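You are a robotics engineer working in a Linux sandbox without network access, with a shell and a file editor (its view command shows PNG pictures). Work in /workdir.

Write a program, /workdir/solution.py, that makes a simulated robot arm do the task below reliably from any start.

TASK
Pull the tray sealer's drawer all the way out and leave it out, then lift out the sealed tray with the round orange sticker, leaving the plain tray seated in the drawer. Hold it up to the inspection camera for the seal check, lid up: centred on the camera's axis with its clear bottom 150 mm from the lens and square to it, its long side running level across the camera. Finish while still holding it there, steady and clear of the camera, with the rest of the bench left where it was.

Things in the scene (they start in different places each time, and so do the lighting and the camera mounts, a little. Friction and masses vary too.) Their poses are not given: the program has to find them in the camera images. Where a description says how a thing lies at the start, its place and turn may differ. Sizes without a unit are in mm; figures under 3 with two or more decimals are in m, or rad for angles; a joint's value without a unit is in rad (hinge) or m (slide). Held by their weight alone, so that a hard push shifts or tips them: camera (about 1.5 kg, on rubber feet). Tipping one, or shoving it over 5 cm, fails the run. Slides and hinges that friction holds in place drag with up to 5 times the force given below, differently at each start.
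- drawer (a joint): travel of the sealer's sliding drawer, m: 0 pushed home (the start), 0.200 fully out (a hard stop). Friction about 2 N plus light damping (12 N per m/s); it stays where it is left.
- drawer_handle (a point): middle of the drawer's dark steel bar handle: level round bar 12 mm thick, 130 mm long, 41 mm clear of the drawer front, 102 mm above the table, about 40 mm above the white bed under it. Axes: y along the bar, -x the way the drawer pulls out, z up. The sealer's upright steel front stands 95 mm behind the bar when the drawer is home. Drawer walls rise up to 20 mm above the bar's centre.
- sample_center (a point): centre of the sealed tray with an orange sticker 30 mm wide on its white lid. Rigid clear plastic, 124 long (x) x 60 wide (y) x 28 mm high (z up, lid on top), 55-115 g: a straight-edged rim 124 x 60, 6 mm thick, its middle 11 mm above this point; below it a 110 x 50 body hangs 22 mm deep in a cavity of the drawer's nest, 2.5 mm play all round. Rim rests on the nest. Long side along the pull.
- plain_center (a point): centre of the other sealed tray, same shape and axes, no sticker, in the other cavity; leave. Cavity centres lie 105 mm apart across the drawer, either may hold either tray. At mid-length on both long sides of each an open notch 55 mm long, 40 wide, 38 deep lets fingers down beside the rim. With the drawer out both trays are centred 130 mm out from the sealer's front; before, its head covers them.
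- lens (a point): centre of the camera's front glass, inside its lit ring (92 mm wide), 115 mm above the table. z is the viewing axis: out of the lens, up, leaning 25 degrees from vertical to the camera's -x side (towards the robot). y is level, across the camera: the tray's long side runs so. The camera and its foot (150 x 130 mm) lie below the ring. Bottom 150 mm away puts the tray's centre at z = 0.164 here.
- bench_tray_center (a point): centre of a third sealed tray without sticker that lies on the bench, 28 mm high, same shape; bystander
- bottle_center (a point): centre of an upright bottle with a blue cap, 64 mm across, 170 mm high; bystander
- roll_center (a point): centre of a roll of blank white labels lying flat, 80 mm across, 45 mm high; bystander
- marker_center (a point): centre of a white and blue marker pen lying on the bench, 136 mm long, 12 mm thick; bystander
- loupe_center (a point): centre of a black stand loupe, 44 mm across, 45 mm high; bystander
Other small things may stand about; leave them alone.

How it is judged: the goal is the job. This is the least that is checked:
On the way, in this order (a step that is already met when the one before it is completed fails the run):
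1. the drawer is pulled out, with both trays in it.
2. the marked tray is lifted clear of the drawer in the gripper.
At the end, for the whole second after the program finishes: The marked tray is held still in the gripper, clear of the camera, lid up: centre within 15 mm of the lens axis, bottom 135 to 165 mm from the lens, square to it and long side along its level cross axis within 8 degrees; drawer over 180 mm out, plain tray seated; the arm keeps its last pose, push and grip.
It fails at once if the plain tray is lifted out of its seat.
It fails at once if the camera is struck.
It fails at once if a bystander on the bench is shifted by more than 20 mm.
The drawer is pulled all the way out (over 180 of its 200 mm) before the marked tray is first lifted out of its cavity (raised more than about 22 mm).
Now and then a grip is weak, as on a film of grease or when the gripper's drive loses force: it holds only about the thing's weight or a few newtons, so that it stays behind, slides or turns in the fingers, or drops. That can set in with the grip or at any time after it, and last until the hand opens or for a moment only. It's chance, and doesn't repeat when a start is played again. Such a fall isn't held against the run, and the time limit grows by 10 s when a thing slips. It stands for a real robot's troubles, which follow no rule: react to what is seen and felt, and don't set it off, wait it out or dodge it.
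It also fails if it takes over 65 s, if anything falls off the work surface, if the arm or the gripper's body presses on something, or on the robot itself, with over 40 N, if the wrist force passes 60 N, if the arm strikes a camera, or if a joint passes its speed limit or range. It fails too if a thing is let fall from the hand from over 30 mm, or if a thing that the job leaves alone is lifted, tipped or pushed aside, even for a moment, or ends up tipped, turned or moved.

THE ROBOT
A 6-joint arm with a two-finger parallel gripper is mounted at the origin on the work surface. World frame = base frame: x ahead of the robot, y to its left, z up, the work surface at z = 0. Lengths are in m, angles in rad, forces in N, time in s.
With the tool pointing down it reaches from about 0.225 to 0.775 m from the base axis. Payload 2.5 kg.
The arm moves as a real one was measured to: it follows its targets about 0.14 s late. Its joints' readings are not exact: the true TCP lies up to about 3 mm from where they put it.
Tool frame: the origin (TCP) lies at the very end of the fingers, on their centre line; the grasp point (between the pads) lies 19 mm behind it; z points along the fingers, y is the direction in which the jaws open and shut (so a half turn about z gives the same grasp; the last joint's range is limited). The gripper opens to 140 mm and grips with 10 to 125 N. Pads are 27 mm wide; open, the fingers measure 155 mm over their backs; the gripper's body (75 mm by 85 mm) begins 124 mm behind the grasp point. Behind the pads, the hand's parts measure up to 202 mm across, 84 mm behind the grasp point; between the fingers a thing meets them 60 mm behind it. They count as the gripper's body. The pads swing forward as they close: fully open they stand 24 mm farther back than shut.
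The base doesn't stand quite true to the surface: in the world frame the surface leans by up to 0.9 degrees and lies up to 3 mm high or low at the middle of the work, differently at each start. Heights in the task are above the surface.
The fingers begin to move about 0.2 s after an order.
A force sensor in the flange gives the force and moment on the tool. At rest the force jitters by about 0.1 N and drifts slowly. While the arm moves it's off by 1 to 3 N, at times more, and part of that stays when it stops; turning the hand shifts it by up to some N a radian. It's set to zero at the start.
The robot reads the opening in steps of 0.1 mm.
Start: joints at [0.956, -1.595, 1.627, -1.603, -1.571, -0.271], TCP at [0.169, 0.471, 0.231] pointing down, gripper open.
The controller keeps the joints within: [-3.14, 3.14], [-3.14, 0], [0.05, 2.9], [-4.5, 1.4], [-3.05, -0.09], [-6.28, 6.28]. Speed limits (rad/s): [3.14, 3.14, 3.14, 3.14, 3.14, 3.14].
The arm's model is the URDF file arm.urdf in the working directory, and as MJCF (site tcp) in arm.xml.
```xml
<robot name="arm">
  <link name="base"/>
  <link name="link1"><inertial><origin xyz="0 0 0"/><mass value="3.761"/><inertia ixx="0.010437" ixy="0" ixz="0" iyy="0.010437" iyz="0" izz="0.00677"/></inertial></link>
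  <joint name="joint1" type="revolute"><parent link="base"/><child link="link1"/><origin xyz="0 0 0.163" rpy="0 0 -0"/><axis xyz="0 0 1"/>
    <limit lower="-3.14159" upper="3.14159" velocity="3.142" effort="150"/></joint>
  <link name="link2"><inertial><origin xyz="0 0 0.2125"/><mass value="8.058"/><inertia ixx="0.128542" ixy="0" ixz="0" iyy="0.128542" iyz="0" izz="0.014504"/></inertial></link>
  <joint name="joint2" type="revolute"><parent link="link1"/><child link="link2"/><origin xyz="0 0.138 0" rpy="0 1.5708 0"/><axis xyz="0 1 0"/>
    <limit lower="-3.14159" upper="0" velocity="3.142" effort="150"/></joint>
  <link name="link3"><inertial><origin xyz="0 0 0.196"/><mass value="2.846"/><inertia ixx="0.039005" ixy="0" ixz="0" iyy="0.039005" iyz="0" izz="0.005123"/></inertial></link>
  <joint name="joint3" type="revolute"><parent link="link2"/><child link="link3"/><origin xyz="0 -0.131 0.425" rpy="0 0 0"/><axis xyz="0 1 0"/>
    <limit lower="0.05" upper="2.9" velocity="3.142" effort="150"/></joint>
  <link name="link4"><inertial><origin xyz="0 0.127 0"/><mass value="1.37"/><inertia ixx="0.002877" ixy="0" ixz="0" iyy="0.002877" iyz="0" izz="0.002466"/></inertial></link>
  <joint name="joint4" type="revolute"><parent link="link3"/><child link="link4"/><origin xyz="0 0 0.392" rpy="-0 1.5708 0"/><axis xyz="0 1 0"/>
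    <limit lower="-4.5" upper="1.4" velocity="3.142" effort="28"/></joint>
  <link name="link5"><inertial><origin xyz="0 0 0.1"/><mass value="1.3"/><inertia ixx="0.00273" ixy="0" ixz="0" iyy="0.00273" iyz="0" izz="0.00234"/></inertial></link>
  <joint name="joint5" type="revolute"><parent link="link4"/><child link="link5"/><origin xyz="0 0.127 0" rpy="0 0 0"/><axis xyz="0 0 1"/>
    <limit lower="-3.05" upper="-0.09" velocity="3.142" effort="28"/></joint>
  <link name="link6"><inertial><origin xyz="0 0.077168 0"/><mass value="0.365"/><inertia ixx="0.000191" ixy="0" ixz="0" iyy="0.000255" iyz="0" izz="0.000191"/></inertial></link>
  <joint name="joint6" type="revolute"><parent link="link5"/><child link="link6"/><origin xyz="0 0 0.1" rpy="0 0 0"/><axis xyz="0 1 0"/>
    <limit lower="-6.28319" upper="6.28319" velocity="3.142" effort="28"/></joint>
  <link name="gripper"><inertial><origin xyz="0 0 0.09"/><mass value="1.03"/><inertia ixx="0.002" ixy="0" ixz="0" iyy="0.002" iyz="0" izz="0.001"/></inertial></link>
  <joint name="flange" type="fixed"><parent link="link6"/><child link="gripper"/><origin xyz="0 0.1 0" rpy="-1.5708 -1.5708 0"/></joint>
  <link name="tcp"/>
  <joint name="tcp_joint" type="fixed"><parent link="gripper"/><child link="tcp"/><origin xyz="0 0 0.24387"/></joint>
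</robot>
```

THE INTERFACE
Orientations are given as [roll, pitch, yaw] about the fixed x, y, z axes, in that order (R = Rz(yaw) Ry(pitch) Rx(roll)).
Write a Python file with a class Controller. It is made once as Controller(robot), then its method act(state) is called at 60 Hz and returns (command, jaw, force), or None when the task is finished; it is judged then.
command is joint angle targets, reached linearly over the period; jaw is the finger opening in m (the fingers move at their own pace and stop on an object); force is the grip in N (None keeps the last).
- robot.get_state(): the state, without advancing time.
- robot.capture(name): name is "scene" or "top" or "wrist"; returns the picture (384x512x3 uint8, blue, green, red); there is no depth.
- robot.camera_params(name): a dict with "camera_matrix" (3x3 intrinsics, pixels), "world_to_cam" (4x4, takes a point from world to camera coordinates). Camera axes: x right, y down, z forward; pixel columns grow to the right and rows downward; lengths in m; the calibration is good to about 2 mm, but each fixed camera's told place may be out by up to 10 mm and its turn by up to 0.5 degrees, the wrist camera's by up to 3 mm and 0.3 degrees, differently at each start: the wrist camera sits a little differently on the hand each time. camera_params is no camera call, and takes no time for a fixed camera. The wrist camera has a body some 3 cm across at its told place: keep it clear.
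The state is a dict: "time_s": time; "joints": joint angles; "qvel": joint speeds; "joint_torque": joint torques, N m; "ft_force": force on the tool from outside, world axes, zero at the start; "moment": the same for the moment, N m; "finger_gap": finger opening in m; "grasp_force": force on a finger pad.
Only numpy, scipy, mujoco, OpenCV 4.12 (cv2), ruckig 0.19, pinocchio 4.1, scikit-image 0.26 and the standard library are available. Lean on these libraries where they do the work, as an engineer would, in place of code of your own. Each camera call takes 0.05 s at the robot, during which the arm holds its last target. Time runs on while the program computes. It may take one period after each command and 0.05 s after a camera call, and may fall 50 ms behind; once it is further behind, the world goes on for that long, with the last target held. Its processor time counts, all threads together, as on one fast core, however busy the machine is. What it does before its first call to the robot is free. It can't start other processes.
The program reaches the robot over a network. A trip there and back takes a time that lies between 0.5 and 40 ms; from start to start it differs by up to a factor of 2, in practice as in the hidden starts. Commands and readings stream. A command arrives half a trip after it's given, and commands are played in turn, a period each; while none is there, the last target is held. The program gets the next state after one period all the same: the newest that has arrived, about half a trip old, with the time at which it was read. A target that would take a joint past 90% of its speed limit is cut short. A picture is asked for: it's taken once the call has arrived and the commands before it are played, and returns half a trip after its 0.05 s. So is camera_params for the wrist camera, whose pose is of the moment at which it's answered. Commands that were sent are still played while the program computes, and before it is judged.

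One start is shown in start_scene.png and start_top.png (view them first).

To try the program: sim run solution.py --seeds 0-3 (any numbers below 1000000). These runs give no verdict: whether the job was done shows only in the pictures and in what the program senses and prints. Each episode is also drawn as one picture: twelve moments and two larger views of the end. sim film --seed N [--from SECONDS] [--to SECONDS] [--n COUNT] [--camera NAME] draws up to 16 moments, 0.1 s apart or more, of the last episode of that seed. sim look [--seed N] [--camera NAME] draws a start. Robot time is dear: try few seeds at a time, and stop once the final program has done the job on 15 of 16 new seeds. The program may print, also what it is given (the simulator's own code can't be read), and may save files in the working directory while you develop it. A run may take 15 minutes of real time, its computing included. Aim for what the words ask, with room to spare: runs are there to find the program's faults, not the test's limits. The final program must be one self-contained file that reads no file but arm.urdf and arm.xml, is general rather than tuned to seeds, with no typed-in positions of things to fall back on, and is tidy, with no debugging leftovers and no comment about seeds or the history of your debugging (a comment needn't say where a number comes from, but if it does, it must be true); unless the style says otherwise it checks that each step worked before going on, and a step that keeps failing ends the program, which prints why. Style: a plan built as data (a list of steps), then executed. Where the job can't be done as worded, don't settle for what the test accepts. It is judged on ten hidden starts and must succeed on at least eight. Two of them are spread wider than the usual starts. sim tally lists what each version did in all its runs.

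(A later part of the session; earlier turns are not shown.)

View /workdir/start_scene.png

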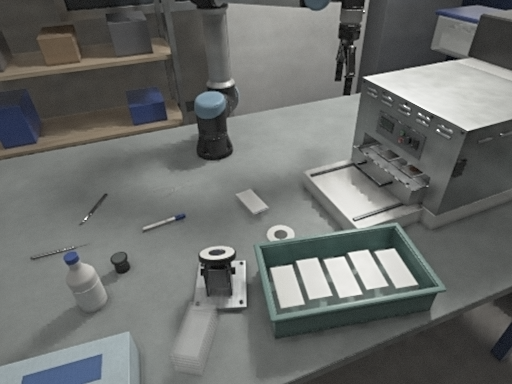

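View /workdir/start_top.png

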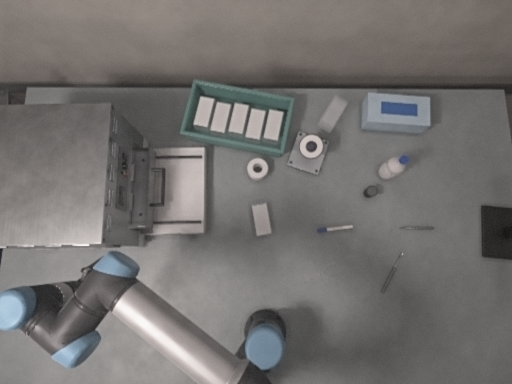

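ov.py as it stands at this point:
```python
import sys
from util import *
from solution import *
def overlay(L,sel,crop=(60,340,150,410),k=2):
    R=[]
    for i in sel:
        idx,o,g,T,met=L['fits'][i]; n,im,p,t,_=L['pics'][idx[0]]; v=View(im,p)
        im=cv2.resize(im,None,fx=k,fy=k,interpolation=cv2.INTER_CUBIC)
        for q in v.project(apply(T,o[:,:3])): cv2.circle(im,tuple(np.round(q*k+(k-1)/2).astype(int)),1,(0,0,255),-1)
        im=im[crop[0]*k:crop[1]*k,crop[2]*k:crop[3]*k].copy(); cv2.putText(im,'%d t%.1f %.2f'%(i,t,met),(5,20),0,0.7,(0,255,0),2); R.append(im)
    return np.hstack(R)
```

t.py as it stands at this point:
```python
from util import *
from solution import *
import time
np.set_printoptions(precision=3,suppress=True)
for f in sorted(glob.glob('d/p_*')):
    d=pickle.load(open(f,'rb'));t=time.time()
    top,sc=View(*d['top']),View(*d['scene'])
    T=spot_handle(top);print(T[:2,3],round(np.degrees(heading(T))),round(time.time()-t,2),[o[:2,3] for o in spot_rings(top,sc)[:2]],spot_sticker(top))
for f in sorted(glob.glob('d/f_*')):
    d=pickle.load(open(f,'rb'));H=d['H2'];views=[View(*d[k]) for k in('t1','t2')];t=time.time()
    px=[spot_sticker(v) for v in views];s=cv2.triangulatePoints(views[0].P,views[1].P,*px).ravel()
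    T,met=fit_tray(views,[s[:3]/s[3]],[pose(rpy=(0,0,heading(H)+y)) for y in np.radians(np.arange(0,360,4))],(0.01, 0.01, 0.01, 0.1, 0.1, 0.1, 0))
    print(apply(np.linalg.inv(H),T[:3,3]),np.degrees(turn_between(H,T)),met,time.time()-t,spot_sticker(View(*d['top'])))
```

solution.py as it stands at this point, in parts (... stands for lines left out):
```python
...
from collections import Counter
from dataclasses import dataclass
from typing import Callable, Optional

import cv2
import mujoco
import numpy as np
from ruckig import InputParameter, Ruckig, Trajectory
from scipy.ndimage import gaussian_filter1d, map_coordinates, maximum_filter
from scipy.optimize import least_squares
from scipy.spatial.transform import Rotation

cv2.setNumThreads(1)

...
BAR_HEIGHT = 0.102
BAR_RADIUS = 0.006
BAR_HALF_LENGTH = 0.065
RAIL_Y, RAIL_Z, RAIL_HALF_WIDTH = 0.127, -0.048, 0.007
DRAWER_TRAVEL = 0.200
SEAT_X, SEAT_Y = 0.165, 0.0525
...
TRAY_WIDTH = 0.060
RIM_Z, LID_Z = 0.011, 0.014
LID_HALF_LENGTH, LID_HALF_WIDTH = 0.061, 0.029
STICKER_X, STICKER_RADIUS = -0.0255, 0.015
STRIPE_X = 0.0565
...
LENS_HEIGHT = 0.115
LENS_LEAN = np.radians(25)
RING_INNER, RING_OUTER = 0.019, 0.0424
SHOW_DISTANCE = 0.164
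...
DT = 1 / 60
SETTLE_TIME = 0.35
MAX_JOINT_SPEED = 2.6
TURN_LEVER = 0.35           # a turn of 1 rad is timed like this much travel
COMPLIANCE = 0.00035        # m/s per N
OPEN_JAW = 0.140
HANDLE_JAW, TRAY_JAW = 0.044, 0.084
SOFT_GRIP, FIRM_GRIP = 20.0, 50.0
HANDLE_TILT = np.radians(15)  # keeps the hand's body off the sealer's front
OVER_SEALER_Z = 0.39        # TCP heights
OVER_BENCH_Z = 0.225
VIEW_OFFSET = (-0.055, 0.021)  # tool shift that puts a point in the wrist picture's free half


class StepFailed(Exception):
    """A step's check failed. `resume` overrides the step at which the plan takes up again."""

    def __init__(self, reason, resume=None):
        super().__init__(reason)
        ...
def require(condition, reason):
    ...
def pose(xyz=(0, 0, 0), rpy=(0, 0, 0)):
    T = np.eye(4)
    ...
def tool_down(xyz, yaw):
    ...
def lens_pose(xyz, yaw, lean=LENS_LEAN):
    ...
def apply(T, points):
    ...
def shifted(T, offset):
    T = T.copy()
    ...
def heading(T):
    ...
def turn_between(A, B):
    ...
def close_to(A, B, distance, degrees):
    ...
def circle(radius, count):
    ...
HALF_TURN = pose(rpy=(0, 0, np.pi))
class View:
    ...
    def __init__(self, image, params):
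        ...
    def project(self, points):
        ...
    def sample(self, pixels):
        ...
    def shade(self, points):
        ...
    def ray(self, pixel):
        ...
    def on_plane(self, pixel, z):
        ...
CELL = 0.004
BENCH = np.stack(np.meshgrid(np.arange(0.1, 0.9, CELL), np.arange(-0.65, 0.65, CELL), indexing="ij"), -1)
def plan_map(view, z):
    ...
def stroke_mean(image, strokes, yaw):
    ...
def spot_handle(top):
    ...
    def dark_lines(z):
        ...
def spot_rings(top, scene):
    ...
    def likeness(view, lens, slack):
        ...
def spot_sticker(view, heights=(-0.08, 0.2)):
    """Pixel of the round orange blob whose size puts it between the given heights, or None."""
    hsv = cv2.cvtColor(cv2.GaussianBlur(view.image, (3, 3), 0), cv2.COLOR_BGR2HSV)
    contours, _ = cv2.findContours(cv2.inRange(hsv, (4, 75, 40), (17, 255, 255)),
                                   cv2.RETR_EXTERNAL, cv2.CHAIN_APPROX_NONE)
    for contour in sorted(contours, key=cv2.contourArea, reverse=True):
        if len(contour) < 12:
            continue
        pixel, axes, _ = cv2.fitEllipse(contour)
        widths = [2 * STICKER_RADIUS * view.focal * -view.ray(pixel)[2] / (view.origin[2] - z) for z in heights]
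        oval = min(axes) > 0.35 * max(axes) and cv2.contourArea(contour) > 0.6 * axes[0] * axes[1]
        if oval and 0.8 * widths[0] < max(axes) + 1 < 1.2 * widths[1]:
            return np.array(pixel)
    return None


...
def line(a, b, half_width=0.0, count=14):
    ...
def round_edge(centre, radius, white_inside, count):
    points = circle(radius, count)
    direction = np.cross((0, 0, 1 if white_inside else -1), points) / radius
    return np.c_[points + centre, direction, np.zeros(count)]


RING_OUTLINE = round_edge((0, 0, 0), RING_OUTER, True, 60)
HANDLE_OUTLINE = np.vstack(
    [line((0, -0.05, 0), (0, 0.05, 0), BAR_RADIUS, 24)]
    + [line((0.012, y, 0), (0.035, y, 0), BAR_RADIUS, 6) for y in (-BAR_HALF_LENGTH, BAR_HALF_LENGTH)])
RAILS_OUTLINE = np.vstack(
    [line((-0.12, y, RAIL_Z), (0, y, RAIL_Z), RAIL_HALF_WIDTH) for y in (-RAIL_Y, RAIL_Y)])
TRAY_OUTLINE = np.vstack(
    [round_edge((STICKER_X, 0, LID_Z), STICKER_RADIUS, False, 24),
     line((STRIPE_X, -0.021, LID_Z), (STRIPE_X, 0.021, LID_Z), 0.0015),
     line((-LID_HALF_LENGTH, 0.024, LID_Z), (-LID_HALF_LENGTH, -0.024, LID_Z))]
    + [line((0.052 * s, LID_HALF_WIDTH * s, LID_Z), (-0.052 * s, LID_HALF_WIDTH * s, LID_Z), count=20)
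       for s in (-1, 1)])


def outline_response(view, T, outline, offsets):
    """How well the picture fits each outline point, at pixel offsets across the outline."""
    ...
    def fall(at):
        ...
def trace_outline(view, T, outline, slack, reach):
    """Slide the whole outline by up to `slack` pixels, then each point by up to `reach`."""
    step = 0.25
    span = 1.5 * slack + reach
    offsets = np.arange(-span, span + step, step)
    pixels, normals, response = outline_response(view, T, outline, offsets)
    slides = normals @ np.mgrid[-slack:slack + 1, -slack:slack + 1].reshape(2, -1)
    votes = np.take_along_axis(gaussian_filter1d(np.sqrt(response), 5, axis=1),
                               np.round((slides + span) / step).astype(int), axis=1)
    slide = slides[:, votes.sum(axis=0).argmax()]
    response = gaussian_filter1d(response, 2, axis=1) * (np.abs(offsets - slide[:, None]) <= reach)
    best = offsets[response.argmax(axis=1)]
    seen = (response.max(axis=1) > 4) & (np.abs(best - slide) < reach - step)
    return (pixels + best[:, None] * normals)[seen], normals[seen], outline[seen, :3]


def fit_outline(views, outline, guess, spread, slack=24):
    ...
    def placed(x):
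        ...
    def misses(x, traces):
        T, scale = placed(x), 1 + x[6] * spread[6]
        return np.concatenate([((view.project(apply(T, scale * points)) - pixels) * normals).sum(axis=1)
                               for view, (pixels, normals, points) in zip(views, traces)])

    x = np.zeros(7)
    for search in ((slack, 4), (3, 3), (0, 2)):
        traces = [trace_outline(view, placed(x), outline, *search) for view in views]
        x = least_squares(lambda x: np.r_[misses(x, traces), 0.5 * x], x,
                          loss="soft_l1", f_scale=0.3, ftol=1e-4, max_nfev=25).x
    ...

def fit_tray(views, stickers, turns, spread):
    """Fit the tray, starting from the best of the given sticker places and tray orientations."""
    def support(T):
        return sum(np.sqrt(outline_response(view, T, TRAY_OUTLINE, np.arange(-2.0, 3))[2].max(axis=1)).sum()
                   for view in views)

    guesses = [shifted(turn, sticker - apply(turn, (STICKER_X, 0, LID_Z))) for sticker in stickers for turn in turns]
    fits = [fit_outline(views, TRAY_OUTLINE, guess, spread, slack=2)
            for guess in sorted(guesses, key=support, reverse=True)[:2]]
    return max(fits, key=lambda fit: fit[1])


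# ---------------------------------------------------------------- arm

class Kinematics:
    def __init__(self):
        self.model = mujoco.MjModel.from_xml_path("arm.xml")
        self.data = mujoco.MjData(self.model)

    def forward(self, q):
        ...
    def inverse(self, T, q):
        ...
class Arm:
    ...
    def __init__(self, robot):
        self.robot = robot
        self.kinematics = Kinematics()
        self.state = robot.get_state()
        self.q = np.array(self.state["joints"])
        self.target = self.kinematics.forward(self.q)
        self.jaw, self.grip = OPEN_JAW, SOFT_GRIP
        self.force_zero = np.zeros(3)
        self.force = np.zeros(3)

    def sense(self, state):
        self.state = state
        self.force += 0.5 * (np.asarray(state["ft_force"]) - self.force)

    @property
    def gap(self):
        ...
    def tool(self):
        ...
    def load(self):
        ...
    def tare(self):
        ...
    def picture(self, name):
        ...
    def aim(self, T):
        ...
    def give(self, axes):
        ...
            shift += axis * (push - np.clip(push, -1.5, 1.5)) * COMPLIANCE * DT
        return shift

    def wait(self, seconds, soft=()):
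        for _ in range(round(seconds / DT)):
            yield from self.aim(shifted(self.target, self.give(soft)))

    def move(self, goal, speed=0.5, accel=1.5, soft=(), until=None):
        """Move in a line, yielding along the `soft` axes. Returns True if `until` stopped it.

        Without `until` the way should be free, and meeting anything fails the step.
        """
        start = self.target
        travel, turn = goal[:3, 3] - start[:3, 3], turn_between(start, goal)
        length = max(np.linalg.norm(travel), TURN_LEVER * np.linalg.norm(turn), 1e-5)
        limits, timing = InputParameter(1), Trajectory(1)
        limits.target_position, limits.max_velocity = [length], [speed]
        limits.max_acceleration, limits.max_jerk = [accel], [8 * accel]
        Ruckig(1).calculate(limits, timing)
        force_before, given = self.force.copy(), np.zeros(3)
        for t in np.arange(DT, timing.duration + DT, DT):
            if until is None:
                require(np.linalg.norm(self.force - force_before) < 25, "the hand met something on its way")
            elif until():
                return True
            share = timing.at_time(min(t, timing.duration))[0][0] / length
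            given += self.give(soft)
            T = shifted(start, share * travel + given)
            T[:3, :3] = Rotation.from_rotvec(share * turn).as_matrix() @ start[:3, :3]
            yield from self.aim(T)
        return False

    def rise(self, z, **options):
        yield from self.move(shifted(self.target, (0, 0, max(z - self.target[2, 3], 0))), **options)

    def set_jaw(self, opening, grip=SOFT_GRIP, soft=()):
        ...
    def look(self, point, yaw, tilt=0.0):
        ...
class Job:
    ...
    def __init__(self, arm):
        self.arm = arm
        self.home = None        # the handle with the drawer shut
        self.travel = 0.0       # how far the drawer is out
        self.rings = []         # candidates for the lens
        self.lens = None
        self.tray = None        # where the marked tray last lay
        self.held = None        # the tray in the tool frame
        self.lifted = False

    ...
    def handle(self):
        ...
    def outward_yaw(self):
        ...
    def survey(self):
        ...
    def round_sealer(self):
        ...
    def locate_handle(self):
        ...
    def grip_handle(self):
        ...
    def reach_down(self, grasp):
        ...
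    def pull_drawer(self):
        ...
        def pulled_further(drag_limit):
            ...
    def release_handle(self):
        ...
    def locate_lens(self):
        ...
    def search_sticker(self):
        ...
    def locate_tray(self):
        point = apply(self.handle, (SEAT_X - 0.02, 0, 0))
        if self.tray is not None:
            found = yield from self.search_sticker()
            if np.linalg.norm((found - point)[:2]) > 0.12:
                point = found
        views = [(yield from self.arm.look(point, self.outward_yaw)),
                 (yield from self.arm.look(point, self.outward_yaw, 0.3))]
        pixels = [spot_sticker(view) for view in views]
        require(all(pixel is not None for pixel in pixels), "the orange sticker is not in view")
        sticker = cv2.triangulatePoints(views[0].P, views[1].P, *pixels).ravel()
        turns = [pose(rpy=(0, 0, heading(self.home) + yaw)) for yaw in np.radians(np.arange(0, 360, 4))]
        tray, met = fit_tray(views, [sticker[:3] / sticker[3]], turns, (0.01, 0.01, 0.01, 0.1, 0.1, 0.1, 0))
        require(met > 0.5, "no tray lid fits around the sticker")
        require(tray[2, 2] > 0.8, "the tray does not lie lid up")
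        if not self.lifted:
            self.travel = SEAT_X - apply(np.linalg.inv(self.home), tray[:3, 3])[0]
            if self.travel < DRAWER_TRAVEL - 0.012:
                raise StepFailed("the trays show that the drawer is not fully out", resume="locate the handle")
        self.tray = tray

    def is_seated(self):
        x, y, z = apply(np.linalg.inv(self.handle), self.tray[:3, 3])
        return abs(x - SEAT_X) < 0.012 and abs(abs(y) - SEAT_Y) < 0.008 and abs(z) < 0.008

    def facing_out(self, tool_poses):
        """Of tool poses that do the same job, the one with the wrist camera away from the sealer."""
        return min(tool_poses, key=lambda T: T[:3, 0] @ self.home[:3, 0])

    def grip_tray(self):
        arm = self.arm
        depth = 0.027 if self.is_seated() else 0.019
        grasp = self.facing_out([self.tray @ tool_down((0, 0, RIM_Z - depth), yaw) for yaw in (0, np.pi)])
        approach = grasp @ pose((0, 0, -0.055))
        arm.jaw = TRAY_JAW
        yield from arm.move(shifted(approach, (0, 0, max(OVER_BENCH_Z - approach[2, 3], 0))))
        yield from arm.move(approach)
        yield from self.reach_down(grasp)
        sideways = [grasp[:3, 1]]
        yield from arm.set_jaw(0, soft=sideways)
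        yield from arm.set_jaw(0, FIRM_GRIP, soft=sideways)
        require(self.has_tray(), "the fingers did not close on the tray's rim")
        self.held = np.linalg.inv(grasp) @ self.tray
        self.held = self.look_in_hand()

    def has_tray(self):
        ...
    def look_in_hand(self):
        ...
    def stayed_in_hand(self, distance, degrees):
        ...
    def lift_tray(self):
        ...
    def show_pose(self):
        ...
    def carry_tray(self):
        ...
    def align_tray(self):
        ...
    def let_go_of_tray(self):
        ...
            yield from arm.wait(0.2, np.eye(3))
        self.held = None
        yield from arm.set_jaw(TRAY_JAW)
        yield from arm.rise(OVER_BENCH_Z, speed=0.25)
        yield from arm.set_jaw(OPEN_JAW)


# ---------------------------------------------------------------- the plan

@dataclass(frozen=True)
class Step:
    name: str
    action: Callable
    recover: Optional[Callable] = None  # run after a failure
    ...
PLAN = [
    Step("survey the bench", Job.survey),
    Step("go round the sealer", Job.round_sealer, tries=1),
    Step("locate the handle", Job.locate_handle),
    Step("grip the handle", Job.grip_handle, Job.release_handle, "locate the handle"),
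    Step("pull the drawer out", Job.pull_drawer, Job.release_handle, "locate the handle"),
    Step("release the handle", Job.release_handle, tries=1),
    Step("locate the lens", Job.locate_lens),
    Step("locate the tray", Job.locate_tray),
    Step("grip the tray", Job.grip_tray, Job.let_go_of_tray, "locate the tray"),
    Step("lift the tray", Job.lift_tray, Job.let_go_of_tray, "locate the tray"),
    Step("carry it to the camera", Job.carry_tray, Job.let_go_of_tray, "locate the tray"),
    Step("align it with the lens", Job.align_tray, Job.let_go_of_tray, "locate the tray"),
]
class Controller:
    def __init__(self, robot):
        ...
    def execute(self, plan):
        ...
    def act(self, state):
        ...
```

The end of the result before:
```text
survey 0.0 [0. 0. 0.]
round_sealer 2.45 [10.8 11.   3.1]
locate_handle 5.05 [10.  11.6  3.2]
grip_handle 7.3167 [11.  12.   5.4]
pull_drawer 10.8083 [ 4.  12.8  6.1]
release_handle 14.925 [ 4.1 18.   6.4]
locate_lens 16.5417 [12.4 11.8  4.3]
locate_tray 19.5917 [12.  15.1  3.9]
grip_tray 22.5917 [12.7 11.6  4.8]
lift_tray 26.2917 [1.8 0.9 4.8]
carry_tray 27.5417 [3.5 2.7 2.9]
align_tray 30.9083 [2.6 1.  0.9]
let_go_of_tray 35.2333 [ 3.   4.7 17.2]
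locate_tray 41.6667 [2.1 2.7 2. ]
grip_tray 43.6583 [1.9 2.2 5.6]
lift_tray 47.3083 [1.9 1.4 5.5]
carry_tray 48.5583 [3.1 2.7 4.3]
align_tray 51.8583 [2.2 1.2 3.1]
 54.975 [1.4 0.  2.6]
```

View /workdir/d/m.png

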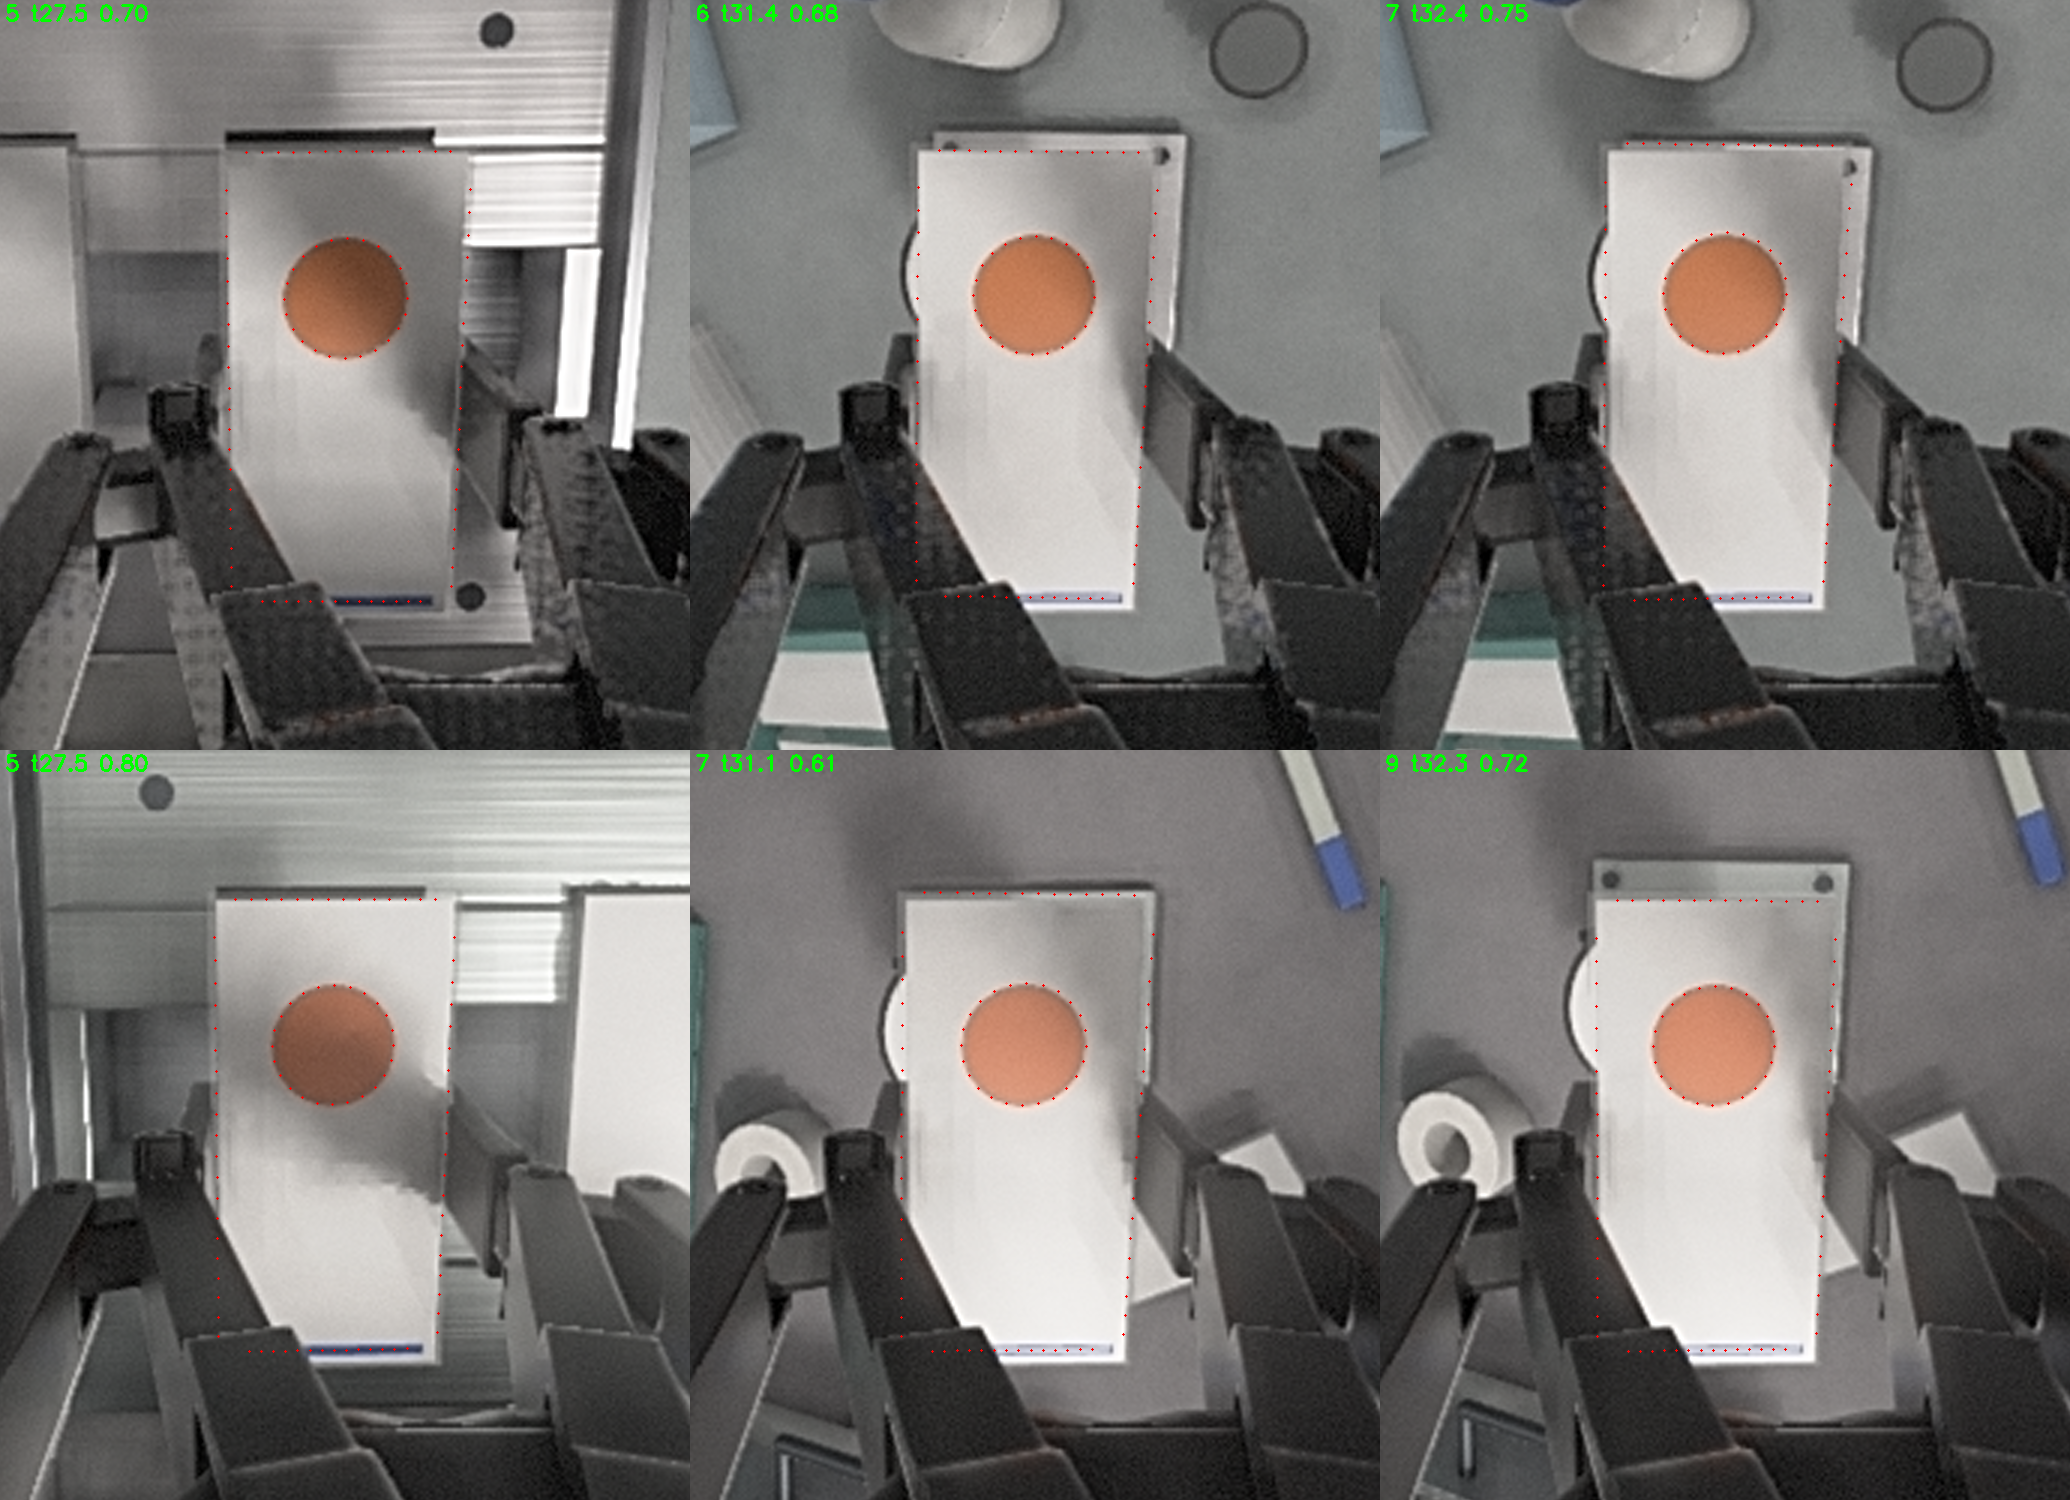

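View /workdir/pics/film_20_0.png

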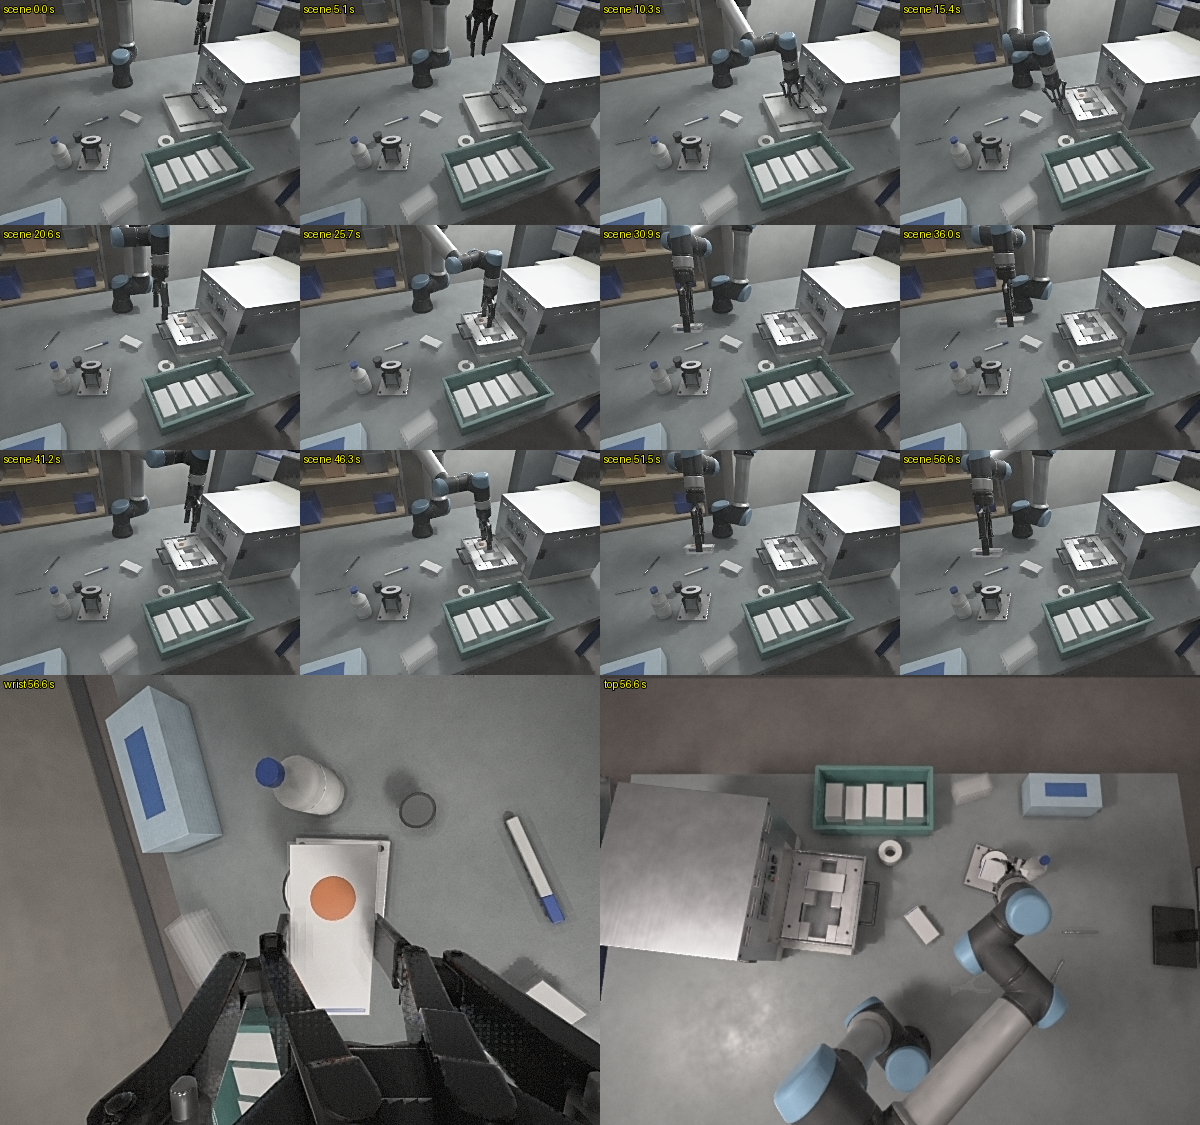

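```bash
cd /workdir; python - <<'E'
s=open('solution.py').read()
def rep(a,b):
    global s
    assert s.count(a)==1,a
    s=s.replace(a,b)
rep('''TRAY_OUTLINE = np.vstack(
    [round_edge((STICKER_X, 0, LID_Z), STICKER_RADIUS, False, 24),
     line((STRIPE_X, -0.021, LID_Z), (STRIPE_X, 0.021, LID_Z), 0.0015),
     line(''','''MARK_CENTRES = np.array([(STICKER_X, 0, LID_Z), (STRIPE_X, 0, LID_Z)])
MARKS_OUTLINE = np.vstack(
    [round_edge(MARK_CENTRES[0], STICKER_RADIUS, False, 48),
     line((STRIPE_X, -0.021, LID_Z), (STRIPE_X, 0.021, LID_Z), 0.0015, 24)])
TRAY_OUTLINE = np.vstack(
    [MARKS_OUTLINE,
     line(''')
rep('apply(turn, (STICKER_X, 0, LID_Z))','apply(turn, MARK_CENTRES[0])')
rep('loss="soft_l1", f_scale=0.3','loss="cauchy", f_scale=0.15 * search[1]')
rep('''    response = gaussian_filter1d(response, 2, axis=1) * (np.abs(offsets - slide[:, None]) <= reach)
''','''    response = gaussian_filter1d(response, 2, axis=1) * (np.abs(offsets - slide[:, None]) <= reach)
''')
open('solution.py','w').write(s)
E
cat > t.py <<'E'
from ov import *
np.set_printoptions(precision=2,suppress=True,linewidth=200)
for f in sorted(glob.glob('d/r_*')):
    L=pickle.load(open(f,'rb')); print(f); seen=set(); held=None
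    for idx,o,g,T,met in L['fits']:
        if len(idx)==2: held=None; continue
        if idx[0] in seen: continue
        seen.add(idx[0]); n,im,p,t,tool=L['pics'][idx[0]]; v=View(im,p)
        if held is None:
            held=np.linalg.inv(tool)@fit_outline([v],TRAY_OUTLINE,g,(0.005,0.003,0.002,0.01,0.02,0.02,0),8)[0]; print('ref',held[:3,3]*1e3)
        A,ma=fit_outline([v],MARKS_OUTLINE,tool@held,(0.005,0.001,0.005,0,0.05,0,0),3)
        B,mb=fit_outline([v],TRAY_OUTLINE,tool@held,(0.01,0.0002,0.01,0,0.2,0,0),3); h=np.linalg.inv(tool)@B
        print(t,v.project(apply(A,MARK_CENTRES)).ravel(),round(ma,2),'|',h[:3,3]*1e3,np.degrees(h[0,2]).round(1),round(mb,2))
E
python t.py
```

```text
d/r_1799219363.619.pkl
ref [ -0.08   1.01 -14.85]
26.0667 [284.27 188.65 282.84 289.25] 0.88 | [ -0.09   1.03 -14.81] 0.1 0.73
27.3167 [284.2  188.67 282.81 289.27] 0.88 | [ -0.28   1.06 -14.33] 0.5 0.75
31.25 [284.39 188.61 283.   289.17] 0.88 | [ -1.03   1.22 -12.26] 1.6 0.75
32.3417 [284.38 188.63 282.98 289.16] 0.88 | [ -0.38   1.23 -13.91] 0.5 0.61
33.475 [284.4  188.57 283.01 289.18] 0.89 | [ -1.05   1.28 -12.16] 1.7 0.73
34.5417 [284.39 188.63 282.99 289.14] 0.9 | [ -0.89   1.25 -12.68] 1.3 0.71
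d/r_1799219413.484.pkl
ref [  0.02   1.28 -16.51]
26.2917 [284.51 189.34 283.35 289.94] 0.86 | [  0.02   1.29 -16.42] -0.7 0.79
27.5417 [284.48 189.31 283.34 290.02] 0.86 | [  0.07   1.24 -16.64] -0.7 0.76
31.4083 [284.17 188.17 283.29 288.93] 0.89 | [ -0.22   1.36 -13.63] 0.8 0.67
32.425 [284.18 188.2  283.3  288.97] 0.88 | [  0.01   1.31 -14.08] 0.7 0.64
33.6167 [284.15 188.16 283.29 288.88] 0.89 | [ -0.08   1.32 -13.89] 0.7 0.65
34.65 [284.18 188.2  283.29 289.  ] 0.85 | [  0.07   1.26 -14.45] 0.4 0.65
ref [-0.55  1.26 -7.89]
47.3083 [283.32 187.51 282.47 285.11] 0.89 | [-0.56  1.3  -7.83] 0.2 0.77
48.5583 [283.3  187.46 282.46 285.02] 0.88 | [-0.56  1.21 -7.8 ] 0.1 0.71
52.3583 [283.43 187.58 282.51 285.05] 0.88 | [-0.47  1.25 -8.22] -0.3 0.66
52.9167 [283.43 187.58 282.51 285.05] 0.89 | [-0.47  1.24 -8.24] -0.3 0.67
54.0083 [283.42 187.56 282.51 285.01] 0.89 | [-0.49  1.25 -8.04] -0.2 0.67
54.975 [283.43 187.56 282.5  285.01] 0.88 | [-0.41  1.25 -8.32] -0.4 0.68
d/r_1799219413.861.pkl
ref [  0.33  -2.55 -15.92]
26.2083 [280.64 188.34 278.51 289.71] 0.88 | [  0.32  -2.56 -15.88] 0.4 0.81
27.4583 [280.62 188.3  278.52 289.72] 0.88 | [  0.28  -2.51 -15.71] 0.5 0.82
31.1083 [280.74 188.3  278.59 289.81] 0.88 | [  0.39  -2.53 -16.21] 0.2 0.71
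32.3333 [280.79 188.26 278.66 289.71] 0.89 | [ -0.05  -2.29 -15.09] 0.7 0.76
33.4833 [280.76 188.3  278.57 289.78] 0.88 | [  0.46  -2.52 -16.3 ] 0.1 0.73
34.7333 [280.77 188.26 278.66 289.72] 0.88 | [  0.04  -2.35 -15.25] 0.6 0.81
ref [  0.04  -1.98 -15.37]
48.325 [281.   188.46 278.77 289.81] 0.88 | [  0.05  -1.97 -15.37] 0.6 0.79
49.5833 [280.89 188.47 278.66 289.79] 0.88 | [  0.03  -2.06 -15.3 ] 0.7 0.79
53.2333 [281.05 188.47 278.74 289.81] 0.88 | [  0.7   -2.08 -17.01] -0.5 0.73
54.3 [281.05 188.47 278.76 289.77] 0.89 | [  0.08  -1.93 -15.46] 0.4 0.71
54.85 [281.04 188.47 278.74 289.77] 0.88 | [  0.08  -1.92 -15.48] 0.4 0.71
```

```bash
cd /workdir; python -c "
from ov import *
np.set_printoptions(precision=1,suppress=True)
a=pickle.load(open('d/r_1799219413.484.pkl','rb'))
last=0
for ph,st,T,l in a['tr']:
    if 26<st['time_s']<32 and abs(st['grasp_force']-last)>0.5: print(ph,st['time_s'],st['finger_gap'],st['grasp_force'],st['ft_force'],T[:3,3]*1e3); last=st['grasp_force']
"
```

```text
grip_tray 26.0083 0.05808000000000001 50.03886044025421 [ -1.7 -21.3   4.8] [427.6 272.   89.1]
carry_tray 27.6583 0.05900400000000001 27.068708539009094 [ -1.5 -20.7  -1.2] [427.6 272.  134.7]
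carry_tray 27.675 0.0594 15.253442823886871 [ -1.6 -20.7  -1.5] [427.6 272.  135.1]
carry_tray 27.6917 0.059664 9.346462190151215 [ -1.4 -20.8  -1.7] [427.6 272.  135.8]
carry_tray 27.7083 0.059796 7.310546860098839 [ -1.7 -20.7  -1.3] [427.6 272.  136.6]
carry_tray 27.725 0.059796 6.3092174381017685 [ -1.8 -20.7  -1.8] [427.6 272.  137.7]
carry_tray 27.7417 0.059796 5.7048723846673965 [ -1.7 -20.9  -1.7] [427.6 272.  138.9]
carry_tray 27.775 0.057816000000000006 57.33676493167877 [ -1.5 -20.4  -3.2] [427.6 272.  142.2]
carry_tray 27.7917 0.057816000000000006 55.508814454078674 [ -1.7 -20.5  -1.9] [427.6 272.  144.1]
```

```bash
cd /workdir; python - <<'E'
s=open('solution.py').read()
def rep(a,b):
    global s
    assert s.count(a)==1,a
    s=s.replace(a,b)
def between(a,b,new):
    global s
    i=s.index(a); j=s.index(b,i); s=s[:i]+new+s[j:]
rep('import InputParameter, Ruckig, Trajectory','import ControlInterface, InputParameter, OutputParameter, Result, Ruckig')
rep('(4, 75, 40)','(4, 55, 40)')
rep('SOFT_GRIP, FIRM_GRIP = 20.0, 50.0','LOOSE_GRIP, SOFT_GRIP, FIRM_GRIP = 10.0, 20.0, 50.0')
rep('''        self.force = np.zeros(3)

''','''        self.force = np.zeros(3)
        self.weak_time = 0.0    # how long the pads have pressed far less than ordered

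''')
rep('''- self.force)

    @property''','''- self.force)
        self.weak_time = self.weak_time + DT if state["grasp_force"] < 0.3 * self.grip else 0.0

    @property''')
between('    def move(self','    def rise(','''    def move(self, goal, speed=0.5, accel=1.5, soft=(), until=None, brake_if=None):
        """Move in a line, yielding along the `soft` axes. Returns True if it was cut short.

        `until` stops the move at once and `brake_if` stops it gently. Without `until` the way
        should be free, and meeting anything fails the step.
        """
        start = self.target
        travel, turn = goal[:3, 3] - start[:3, 3], turn_between(start, goal)
        length = max(np.linalg.norm(travel), TURN_LEVER * np.linalg.norm(turn), 1e-5)
        timing, now, then = Ruckig(1, DT), InputParameter(1), OutputParameter(1)
        now.target_position, now.max_velocity = [length], [speed]
        now.max_acceleration, now.max_jerk = [accel], [8 * accel]
        force_before, given, result = self.force.copy(), np.zeros(3), Result.Working
        while result == Result.Working:
            if until is None:
                require(np.linalg.norm(self.force - force_before) < 25, "the hand met something on its way")
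            elif until():
                return True
            if brake_if and brake_if():
                now.control_interface = ControlInterface.Velocity
            result = timing.update(now, then)
            then.pass_to_input(now)
            share = then.new_position[0] / length
            given += self.give(soft)
            T = shifted(start, share * travel + given)
            T[:3, :3] = Rotation.from_rotvec(share * turn).as_matrix() @ start[:3, :3]
            yield from self.aim(T)
        return now.control_interface == ControlInterface.Velocity

''')
rep("        yield from self.move(shifted(self.target, (0, 0, max(z - self.target[2, 3], 0))), **options)",
    "        return (yield from self.move(shifted(self.target, (0, 0, max(z - self.target[2, 3], 0))), **options))")
rep('''        self.held = None        # the tray in the tool frame
        self.lifted = False
''','''        self.grasp = None       # the tool when it took the tray from there
        self.held = None        # the tray in the tool frame
        self.marks = None       # pixels of the held tray's sticker and stripe
''')
between('        if not self.lifted:','    def facing_out','''        if self.tray is None:
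            travel = SEAT_X - apply(np.linalg.inv(self.home), tray[:3, 3])[0]
            if travel < DRAWER_TRAVEL - 0.013:
                self.travel = travel
                raise StepFailed("the tray shows that the drawer is not fully out", resume="locate the handle")
        self.tray = tray

    def is_seated(self):
        x, y, z = apply(np.linalg.inv(self.handle), self.tray[:3, 3])
        return abs(x - SEAT_X) < 0.015 and abs(abs(y) - SEAT_Y) < 0.012 and abs(z) < 0.007

''')
between('    def grip_tray','# ---------------------------------------------------------------- the plan','''    def choose_grasp(self):
        """Across the rim, as near mid-length as keeps the hand clear of the inspection camera."""
        depth, places = (0.027, [0]) if self.is_seated() else (0.019, [0, -0.02, 0.02, -0.035, 0.035])
        hand = np.linspace((0, -0.09, -0.09), (0, 0.09, -0.09), 13)
        for x in places:
            grasp = self.facing_out([self.tray @ tool_down((x, 0, RIM_Z - depth), yaw) for yaw in (0, np.pi)])
            if np.linalg.norm((apply(grasp, hand) - self.lens[:3, 3])[:, :2], axis=1).min() > 0.075:
                return grasp
        raise StepFailed("the tray lies too close to the inspection camera to be gripped")

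    def grip_tray(self):
        arm = self.arm
        grasp = self.choose_grasp()
        approach = grasp @ pose((0, 0, -0.05))
        arm.jaw = TRAY_JAW
        yield from arm.move(shifted(approach, (0, 0, max(OVER_BENCH_Z - approach[2, 3], 0))))
        yield from arm.move(approach)
        yield from self.reach_down(grasp)
        for grip in (SOFT_GRIP, FIRM_GRIP):
            yield from arm.set_jaw(0, grip, soft=[grasp[:3, 1]])
        require(self.has_tray(), "the fingers did not close on the tray's rim")
        require(not self.grip_is_weak(), "the grip is weak")
        view, tool = arm.picture("wrist"), arm.tool
        tray, met = fit_outline([view], TRAY_OUTLINE, tool @ np.linalg.inv(grasp) @ self.tray,
                                (0.005, 0.003, 0.002, 0.01, 0.02, 0.02, 0), slack=10)
        require(met > 0.4, "the tray is not seen between the fingers")
        self.grasp, self.tray, self.held = tool, tray, np.linalg.inv(tool) @ tray
        self.marks = find_marks(view, tray)

    def has_tray(self):
        return abs(self.arm.gap - TRAY_WIDTH) < 0.006

    def grip_is_weak(self):
        return self.arm.weak_time > 0.25

    def tray_slipped(self):
        """Look whether the tray has moved in the hand, and if so measure how it lies now."""
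        require(self.has_tray(), "the tray is no longer between the fingers")
        view, tool = self.arm.picture("wrist"), self.arm.tool
        expected = tool @ self.held
        if np.abs(find_marks(view, expected) - self.marks).max() < 0.9:
            return False
        pixel = spot_sticker(view, (tool[2, 3] - 0.06, tool[2, 3] + 0.08))
        require(pixel is not None, "the sticker is not seen in the hand")
        # Between flat pads the tray can slide along them and pitch, but not move across them.
        stickers = [view.origin + depth * view.ray(pixel) for depth in np.arange(0.17, 0.25, 0.004)]
        stickers.sort(key=lambda point: abs((point - expected[:3, 3]) @ expected[:3, 1]))
        turns = [expected @ pose(rpy=(0, pitch, 0)) for pitch in np.radians(np.arange(-60, 61, 4))]
        tray, met = fit_tray([view], stickers[:5], turns, (0.01, 0.0003, 0.01, 0, 0.2, 0, 0))
        require(met > 0.45, "the tray's pose in the hand can't be made out")
        self.held, self.marks = np.linalg.inv(tool) @ tray, find_marks(view, tray)
        return True

    def lift_tray(self):
        arm = self.arm
        yield from arm.move(shifted(arm.target, (0, 0, 0.045)), speed=0.08, accel=0.5, soft=np.eye(3)[:2])
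        yield from arm.wait(SETTLE_TIME)
        require(not self.tray_slipped(), "the tray slipped while it was lifted")
        require(not self.grip_is_weak(), "the grip is weak")

    def show_pose(self):
        centre = self.lens @ pose((0, 0, SHOW_DISTANCE), (0, 0, np.pi / 2))
        return self.facing_out([centre @ flip @ np.linalg.inv(self.held) for flip in (np.eye(4), HALF_TURN)])

    def carry_tray(self):
        arm = self.arm
        stopped = ((yield from arm.rise(CARRY_Z, speed=0.25, accel=0.8, brake_if=self.grip_is_weak))
                   or (yield from arm.move(self.show_pose(), speed=0.3, accel=0.6, brake_if=self.grip_is_weak)))
        require(self.has_tray(), "the tray dropped")
        if stopped:
            yield from arm.wait(SETTLE_TIME)
            self.tray_slipped()
            raise StepFailed("the grip went weak")

    def align_tray(self):
        """Make up for any slip, until a picture shows the tray still in a sound grip."""
        arm = self.arm
        for _ in range(3):
            yield from arm.wait(0.6)
            slipped = self.tray_slipped()
            require(not self.grip_is_weak(), "the grip is weak")
            if not slipped:
                require(close_to(arm.tool, self.show_pose(), 0.003, 1), "the arm did not reach the pose")
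                return
            require(apply(self.held, (0, 0, RIM_Z))[2] < -0.009 and self.held[2, 2] < -np.cos(np.radians(25)),
                    "the tray has slipped too far in the fingers")
            yield from arm.move(self.show_pose(), speed=0.1, accel=0.4)
        raise StepFailed("the tray keeps moving in the fingers")

    def set_tray_down(self):
        """Put the held tray back where it lay, tilting the hand to undo some of its slip."""
        arm = self.arm
        undo = turn_between(self.grasp @ self.held, self.tray)
        undo *= min(1, HANDLE_TILT / max(np.linalg.norm(undo), 1e-9))
        rest = np.eye(4)
        rest[:3, :3] = Rotation.from_rotvec(undo).as_matrix() @ self.grasp[:3, :3]
        rest = shifted(rest, self.tray[:3, 3] - apply(rest, self.held[:3, 3]))
        if np.linalg.norm((rest - arm.target)[:2, 3]) > 0.04:
            yield from arm.move(shifted(rest, (0, 0, CARRY_Z - rest[2, 3])), speed=0.3, accel=0.6)
        if not self.has_tray():
            return
        lower_end = LID_HALF_LENGTH * abs((rest @ self.held)[2, 0])
        yield from arm.move(shifted(rest, (0, 0, 0.035 + lower_end)), speed=0.2, accel=0.6)
        yield from arm.wait(0.2)
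        arm.tare()
        for arm.grip in (FIRM_GRIP, LOOSE_GRIP):
            below = shifted(rest, (*(arm.target - rest)[:2, 3], 0))
            yield from arm.move(below, speed=0.03, soft=np.eye(3)[:2], until=lambda: arm.load[2] > 6)
            yield from arm.wait(0.2, np.eye(3)[:2])

    def let_go_of_tray(self):
        """Set the tray down if it is still held, and back off for a new grip."""
        arm = self.arm
        if self.held is not None and self.has_tray():
            yield from self.set_tray_down()
        self.held = None
        yield from arm.set_jaw(TRAY_JAW)
        yield from arm.rise(OVER_BENCH_Z, speed=0.3)
        yield from arm.set_jaw(OPEN_JAW)


''')
rep('''# ---------------------------------------------------------------- arm
''','''def find_marks(view, tray):
    """Pixels of the lid's sticker and stripe near a known pose, or NaN if they aren't there."""
    T, met = fit_outline([view], MARKS_OUTLINE, tray, (0.005, 0.001, 0.005, 0, 0.05, 0, 0), slack=3)
    return view.project(apply(T, MARK_CENTRES)) if met > 0.5 else np.full((2, 2), np.nan)


# ---------------------------------------------------------------- arm
''')
rep('OVER_BENCH_Z = 0.225\n','OVER_BENCH_Z = 0.225\nCARRY_Z = 0.245\n')
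rep('HANDLE_TILT = np.radians(15)  # keeps the hand\'s body off the sealer\'s front','HANDLE_TILT = np.radians(15)  # keeps the hand\'s body off the sealer\'s front\nMAX_SET_DOWN_TILT = np.radians(15)')
rep('min(1, HANDLE_TILT /','min(1, MAX_SET_DOWN_TILT /')
open('solution.py','w').write(s)
h=open('hook.py').read()
i=h.index('_lih=');j=h.index('_C=')
h=h[:i]+'''_lih=Job.tray_slipped
def lih(s):
    m=s.marks; r=_lih(s); h=s.held; print('  hand t=%.1f'%s.arm.state['time_s'],r,(h[:3,3]*1e3).round(1),'pitch %.1f'%np.degrees(np.arcsin(h[0,2])),'gap %.1f F %.1f'%(s.arm.gap*1e3,s.arm.state['grasp_force'])); return r
Job.tray_slipped=lih
'''+h[j:]
open('hook.py','w').write(h)
E
cat solution.py hook.py > dev.py; sim run dev.py --seeds 3-8
```

```text
seed 3: ran (34.01 s, 3.35 s of it while the program computed)
  peaks (forces smoothed over 0.04 s; joint_speed as a share of its limit): {'wrist_N': 21.57, 'joint_speed': 0.42}
  printed:
      hand t=28.5 False [  0.3   0.7 -17.2] pitch -0.9 gap 58.1 F 50.1
      hand t=32.4 False [  0.3   0.7 -17.2] pitch -0.9 gap 58.1 F 50.2
    Done: the drawer is out and the marked tray is held at the inspection camera.
      mets [0.93, 1.0, 0.97, 0.98, 0.61, 0.85, 0.85, 0.86] travel 0.2009
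      lens [ 0.5368 -0.2563  0.1119] [-19.8  26.5] home [0.4935 0.3086 0.0995] 91.3
      tray in home [-0.0345  0.0531  0.001 ] [ 0.4 -0.5  0.6]
       /workdir/d/r_1799219668.528.pkl
seed 4: ran (33.72 s, 3.4 s of it while the program computed)
  peaks (forces smoothed over 0.04 s; joint_speed as a share of its limit): {'wrist_N': 19.82, 'joint_speed': 0.47}
  printed:
      hand t=28.4 False [ -0.2   0.4 -14.5] pitch 1.7 gap 58.1 F 50.2
      hand t=32.1 False [ -0.2   0.4 -14.5] pitch 1.7 gap 58.1 F 50.2
    Done: the drawer is out and the marked tray is held at the inspection camera.
      mets [0.93, 1.0, 0.94, 0.93, 0.81, 0.85, 0.83, 0.83] travel 0.2008
      lens [ 0.512  -0.2264  0.1182] [-2.5 25.2] home [0.4904 0.2844 0.1055] 94.0
      tray in home [-0.0336  0.0532 -0.0043] [-0.7  3.8  0.8]
       /workdir/d/r_1799219673.462.pkl
seed 5: ran (33.17 s, 1.94 s of it while the program computed)
  peaks (forces smoothed over 0.04 s; joint_speed as a share of its limit): {'wrist_N': 18.52, 'joint_speed': 0.42}
  printed:
      hand t=26.6 False [  0.2   1.6 -16.3] pitch -0.1 gap 58.2 F 50.2
      hand t=30.5 True [-0.8  1.7 -8. ] pitch 1.0 gap 57.7 F 56.0
      hand t=31.7 False [-0.8  1.7 -8. ] pitch 1.0 gap 57.7 F 56.0
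    Done: the drawer is out and the marked tray is held at the inspection camera.
      mets [0.97, 1.0, 0.93, 0.93, 0.67, 0.82, 0.81, 0.82, 0.73, 0.75, 0.82, 0.82] travel 0.2003
      lens [ 0.5411 -0.1537  0.1111] [ 3.  25.2] home [0.4786 0.3704 0.1044] 86.8
      tray in home [-0.0354  0.0576 -0.0011] [0.9 1.8 0.7]
       /workdir/d/r_1799219672.230.pkl
seed 6: ran (34.17 s, 3.34 s of it while the program computed)
  peaks (forces smoothed over 0.04 s; joint_speed as a share of its limit): {'wrist_N': 16.46, 'joint_speed': 0.4}
  printed:
      hand t=28.4 False [  0.3   0.6 -17.8] pitch -0.5 gap 58.1 F 50.2
      hand t=32.6 False [  0.3   0.6 -17.8] pitch -0.5 gap 58.1 F 50.2
    Done: the drawer is out and the marked tray is held at the inspection camera.
      mets [0.87, 1.0, 0.98, 0.98, 0.74, 0.83, 0.83, 0.85] travel 0.2006
      lens [ 0.6269 -0.2516  0.1149] [-4.9 25.1] home [0.5225 0.3883 0.1023] 96.4
      tray in home [-0.0344  0.053   0.0045] [ 0.2  0.8 -0.5]
       /workdir/d/r_1799219673.107.pkl
seed 7: ran (34.17 s, 3.5 s of it while the program computed)
  peaks (forces smoothed over 0.04 s; joint_speed as a share of its limit): {'wrist_N': 16.16, 'joint_speed': 0.47}
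  printed:
      hand t=28.6 False [  0.5  -1.1 -15.9] pitch 1.2 gap 58.1 F 50.1
      hand t=32.6 False [  0.5  -1.1 -15.9] pitch 1.2 gap 58.1 F 50.2
    Done: the drawer is out and the marked tray is held at the inspection camera.
      mets [0.98, 1.0, 0.96, 0.96, 0.77, 0.86, 0.86, 0.86] travel 0.2007
      lens [ 0.6598 -0.2293  0.1145] [-10.8  25.3] home [0.491  0.3799 0.1072] 86.4
      tray in home [-0.0338 -0.056   0.0005] [ 1.2 -1.1 -0.8]
       /workdir/d/r_1799219726.829.pkl
seed 8: ran (34.04 s, 3.35 s of it while the program computed)
  peaks (forces smoothed over 0.04 s; joint_speed as a share of its limit): {'wrist_N': 19.69, 'joint_speed': 0.44}
  printed:
      hand t=28.5 False [  0.2  -1.7 -16.7] pitch 0.6 gap 58.1 F 50.2
      hand t=32.5 False [  0.2  -1.7 -16.7] pitch 0.6 gap 58.1 F 50.2
    Done: the drawer is out and the marked tray is held at the inspection camera.
      mets [1.0, 1.0, 1.0, 1.0, 0.78, 0.86, 0.86, 0.89] travel 0.2009
      lens [ 0.5242 -0.2423  0.1145] [15.1 25.3] home [0.5021 0.3025 0.1   ] 93.8
      tray in home [-0.0342  0.0484  0.0012] [ 0.1 -1.4 -0.8]
       /workdir/d/r_1799219732.710.pkl
seed 3 drawn, picture: /workdir/pics/film_26_3.png
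seed 4 drawn, picture: /workdir/pics/film_26_4.png
seed 5 drawn, picture: /workdir/pics/film_26_5.png
seed 6 drawn, picture: /workdir/pics/film_26_6.png
seed 7 drawn, picture: /workdir/pics/film_26_7.png
seed 8 drawn, picture: /workdir/pics/film_26_8.png
6 run
```

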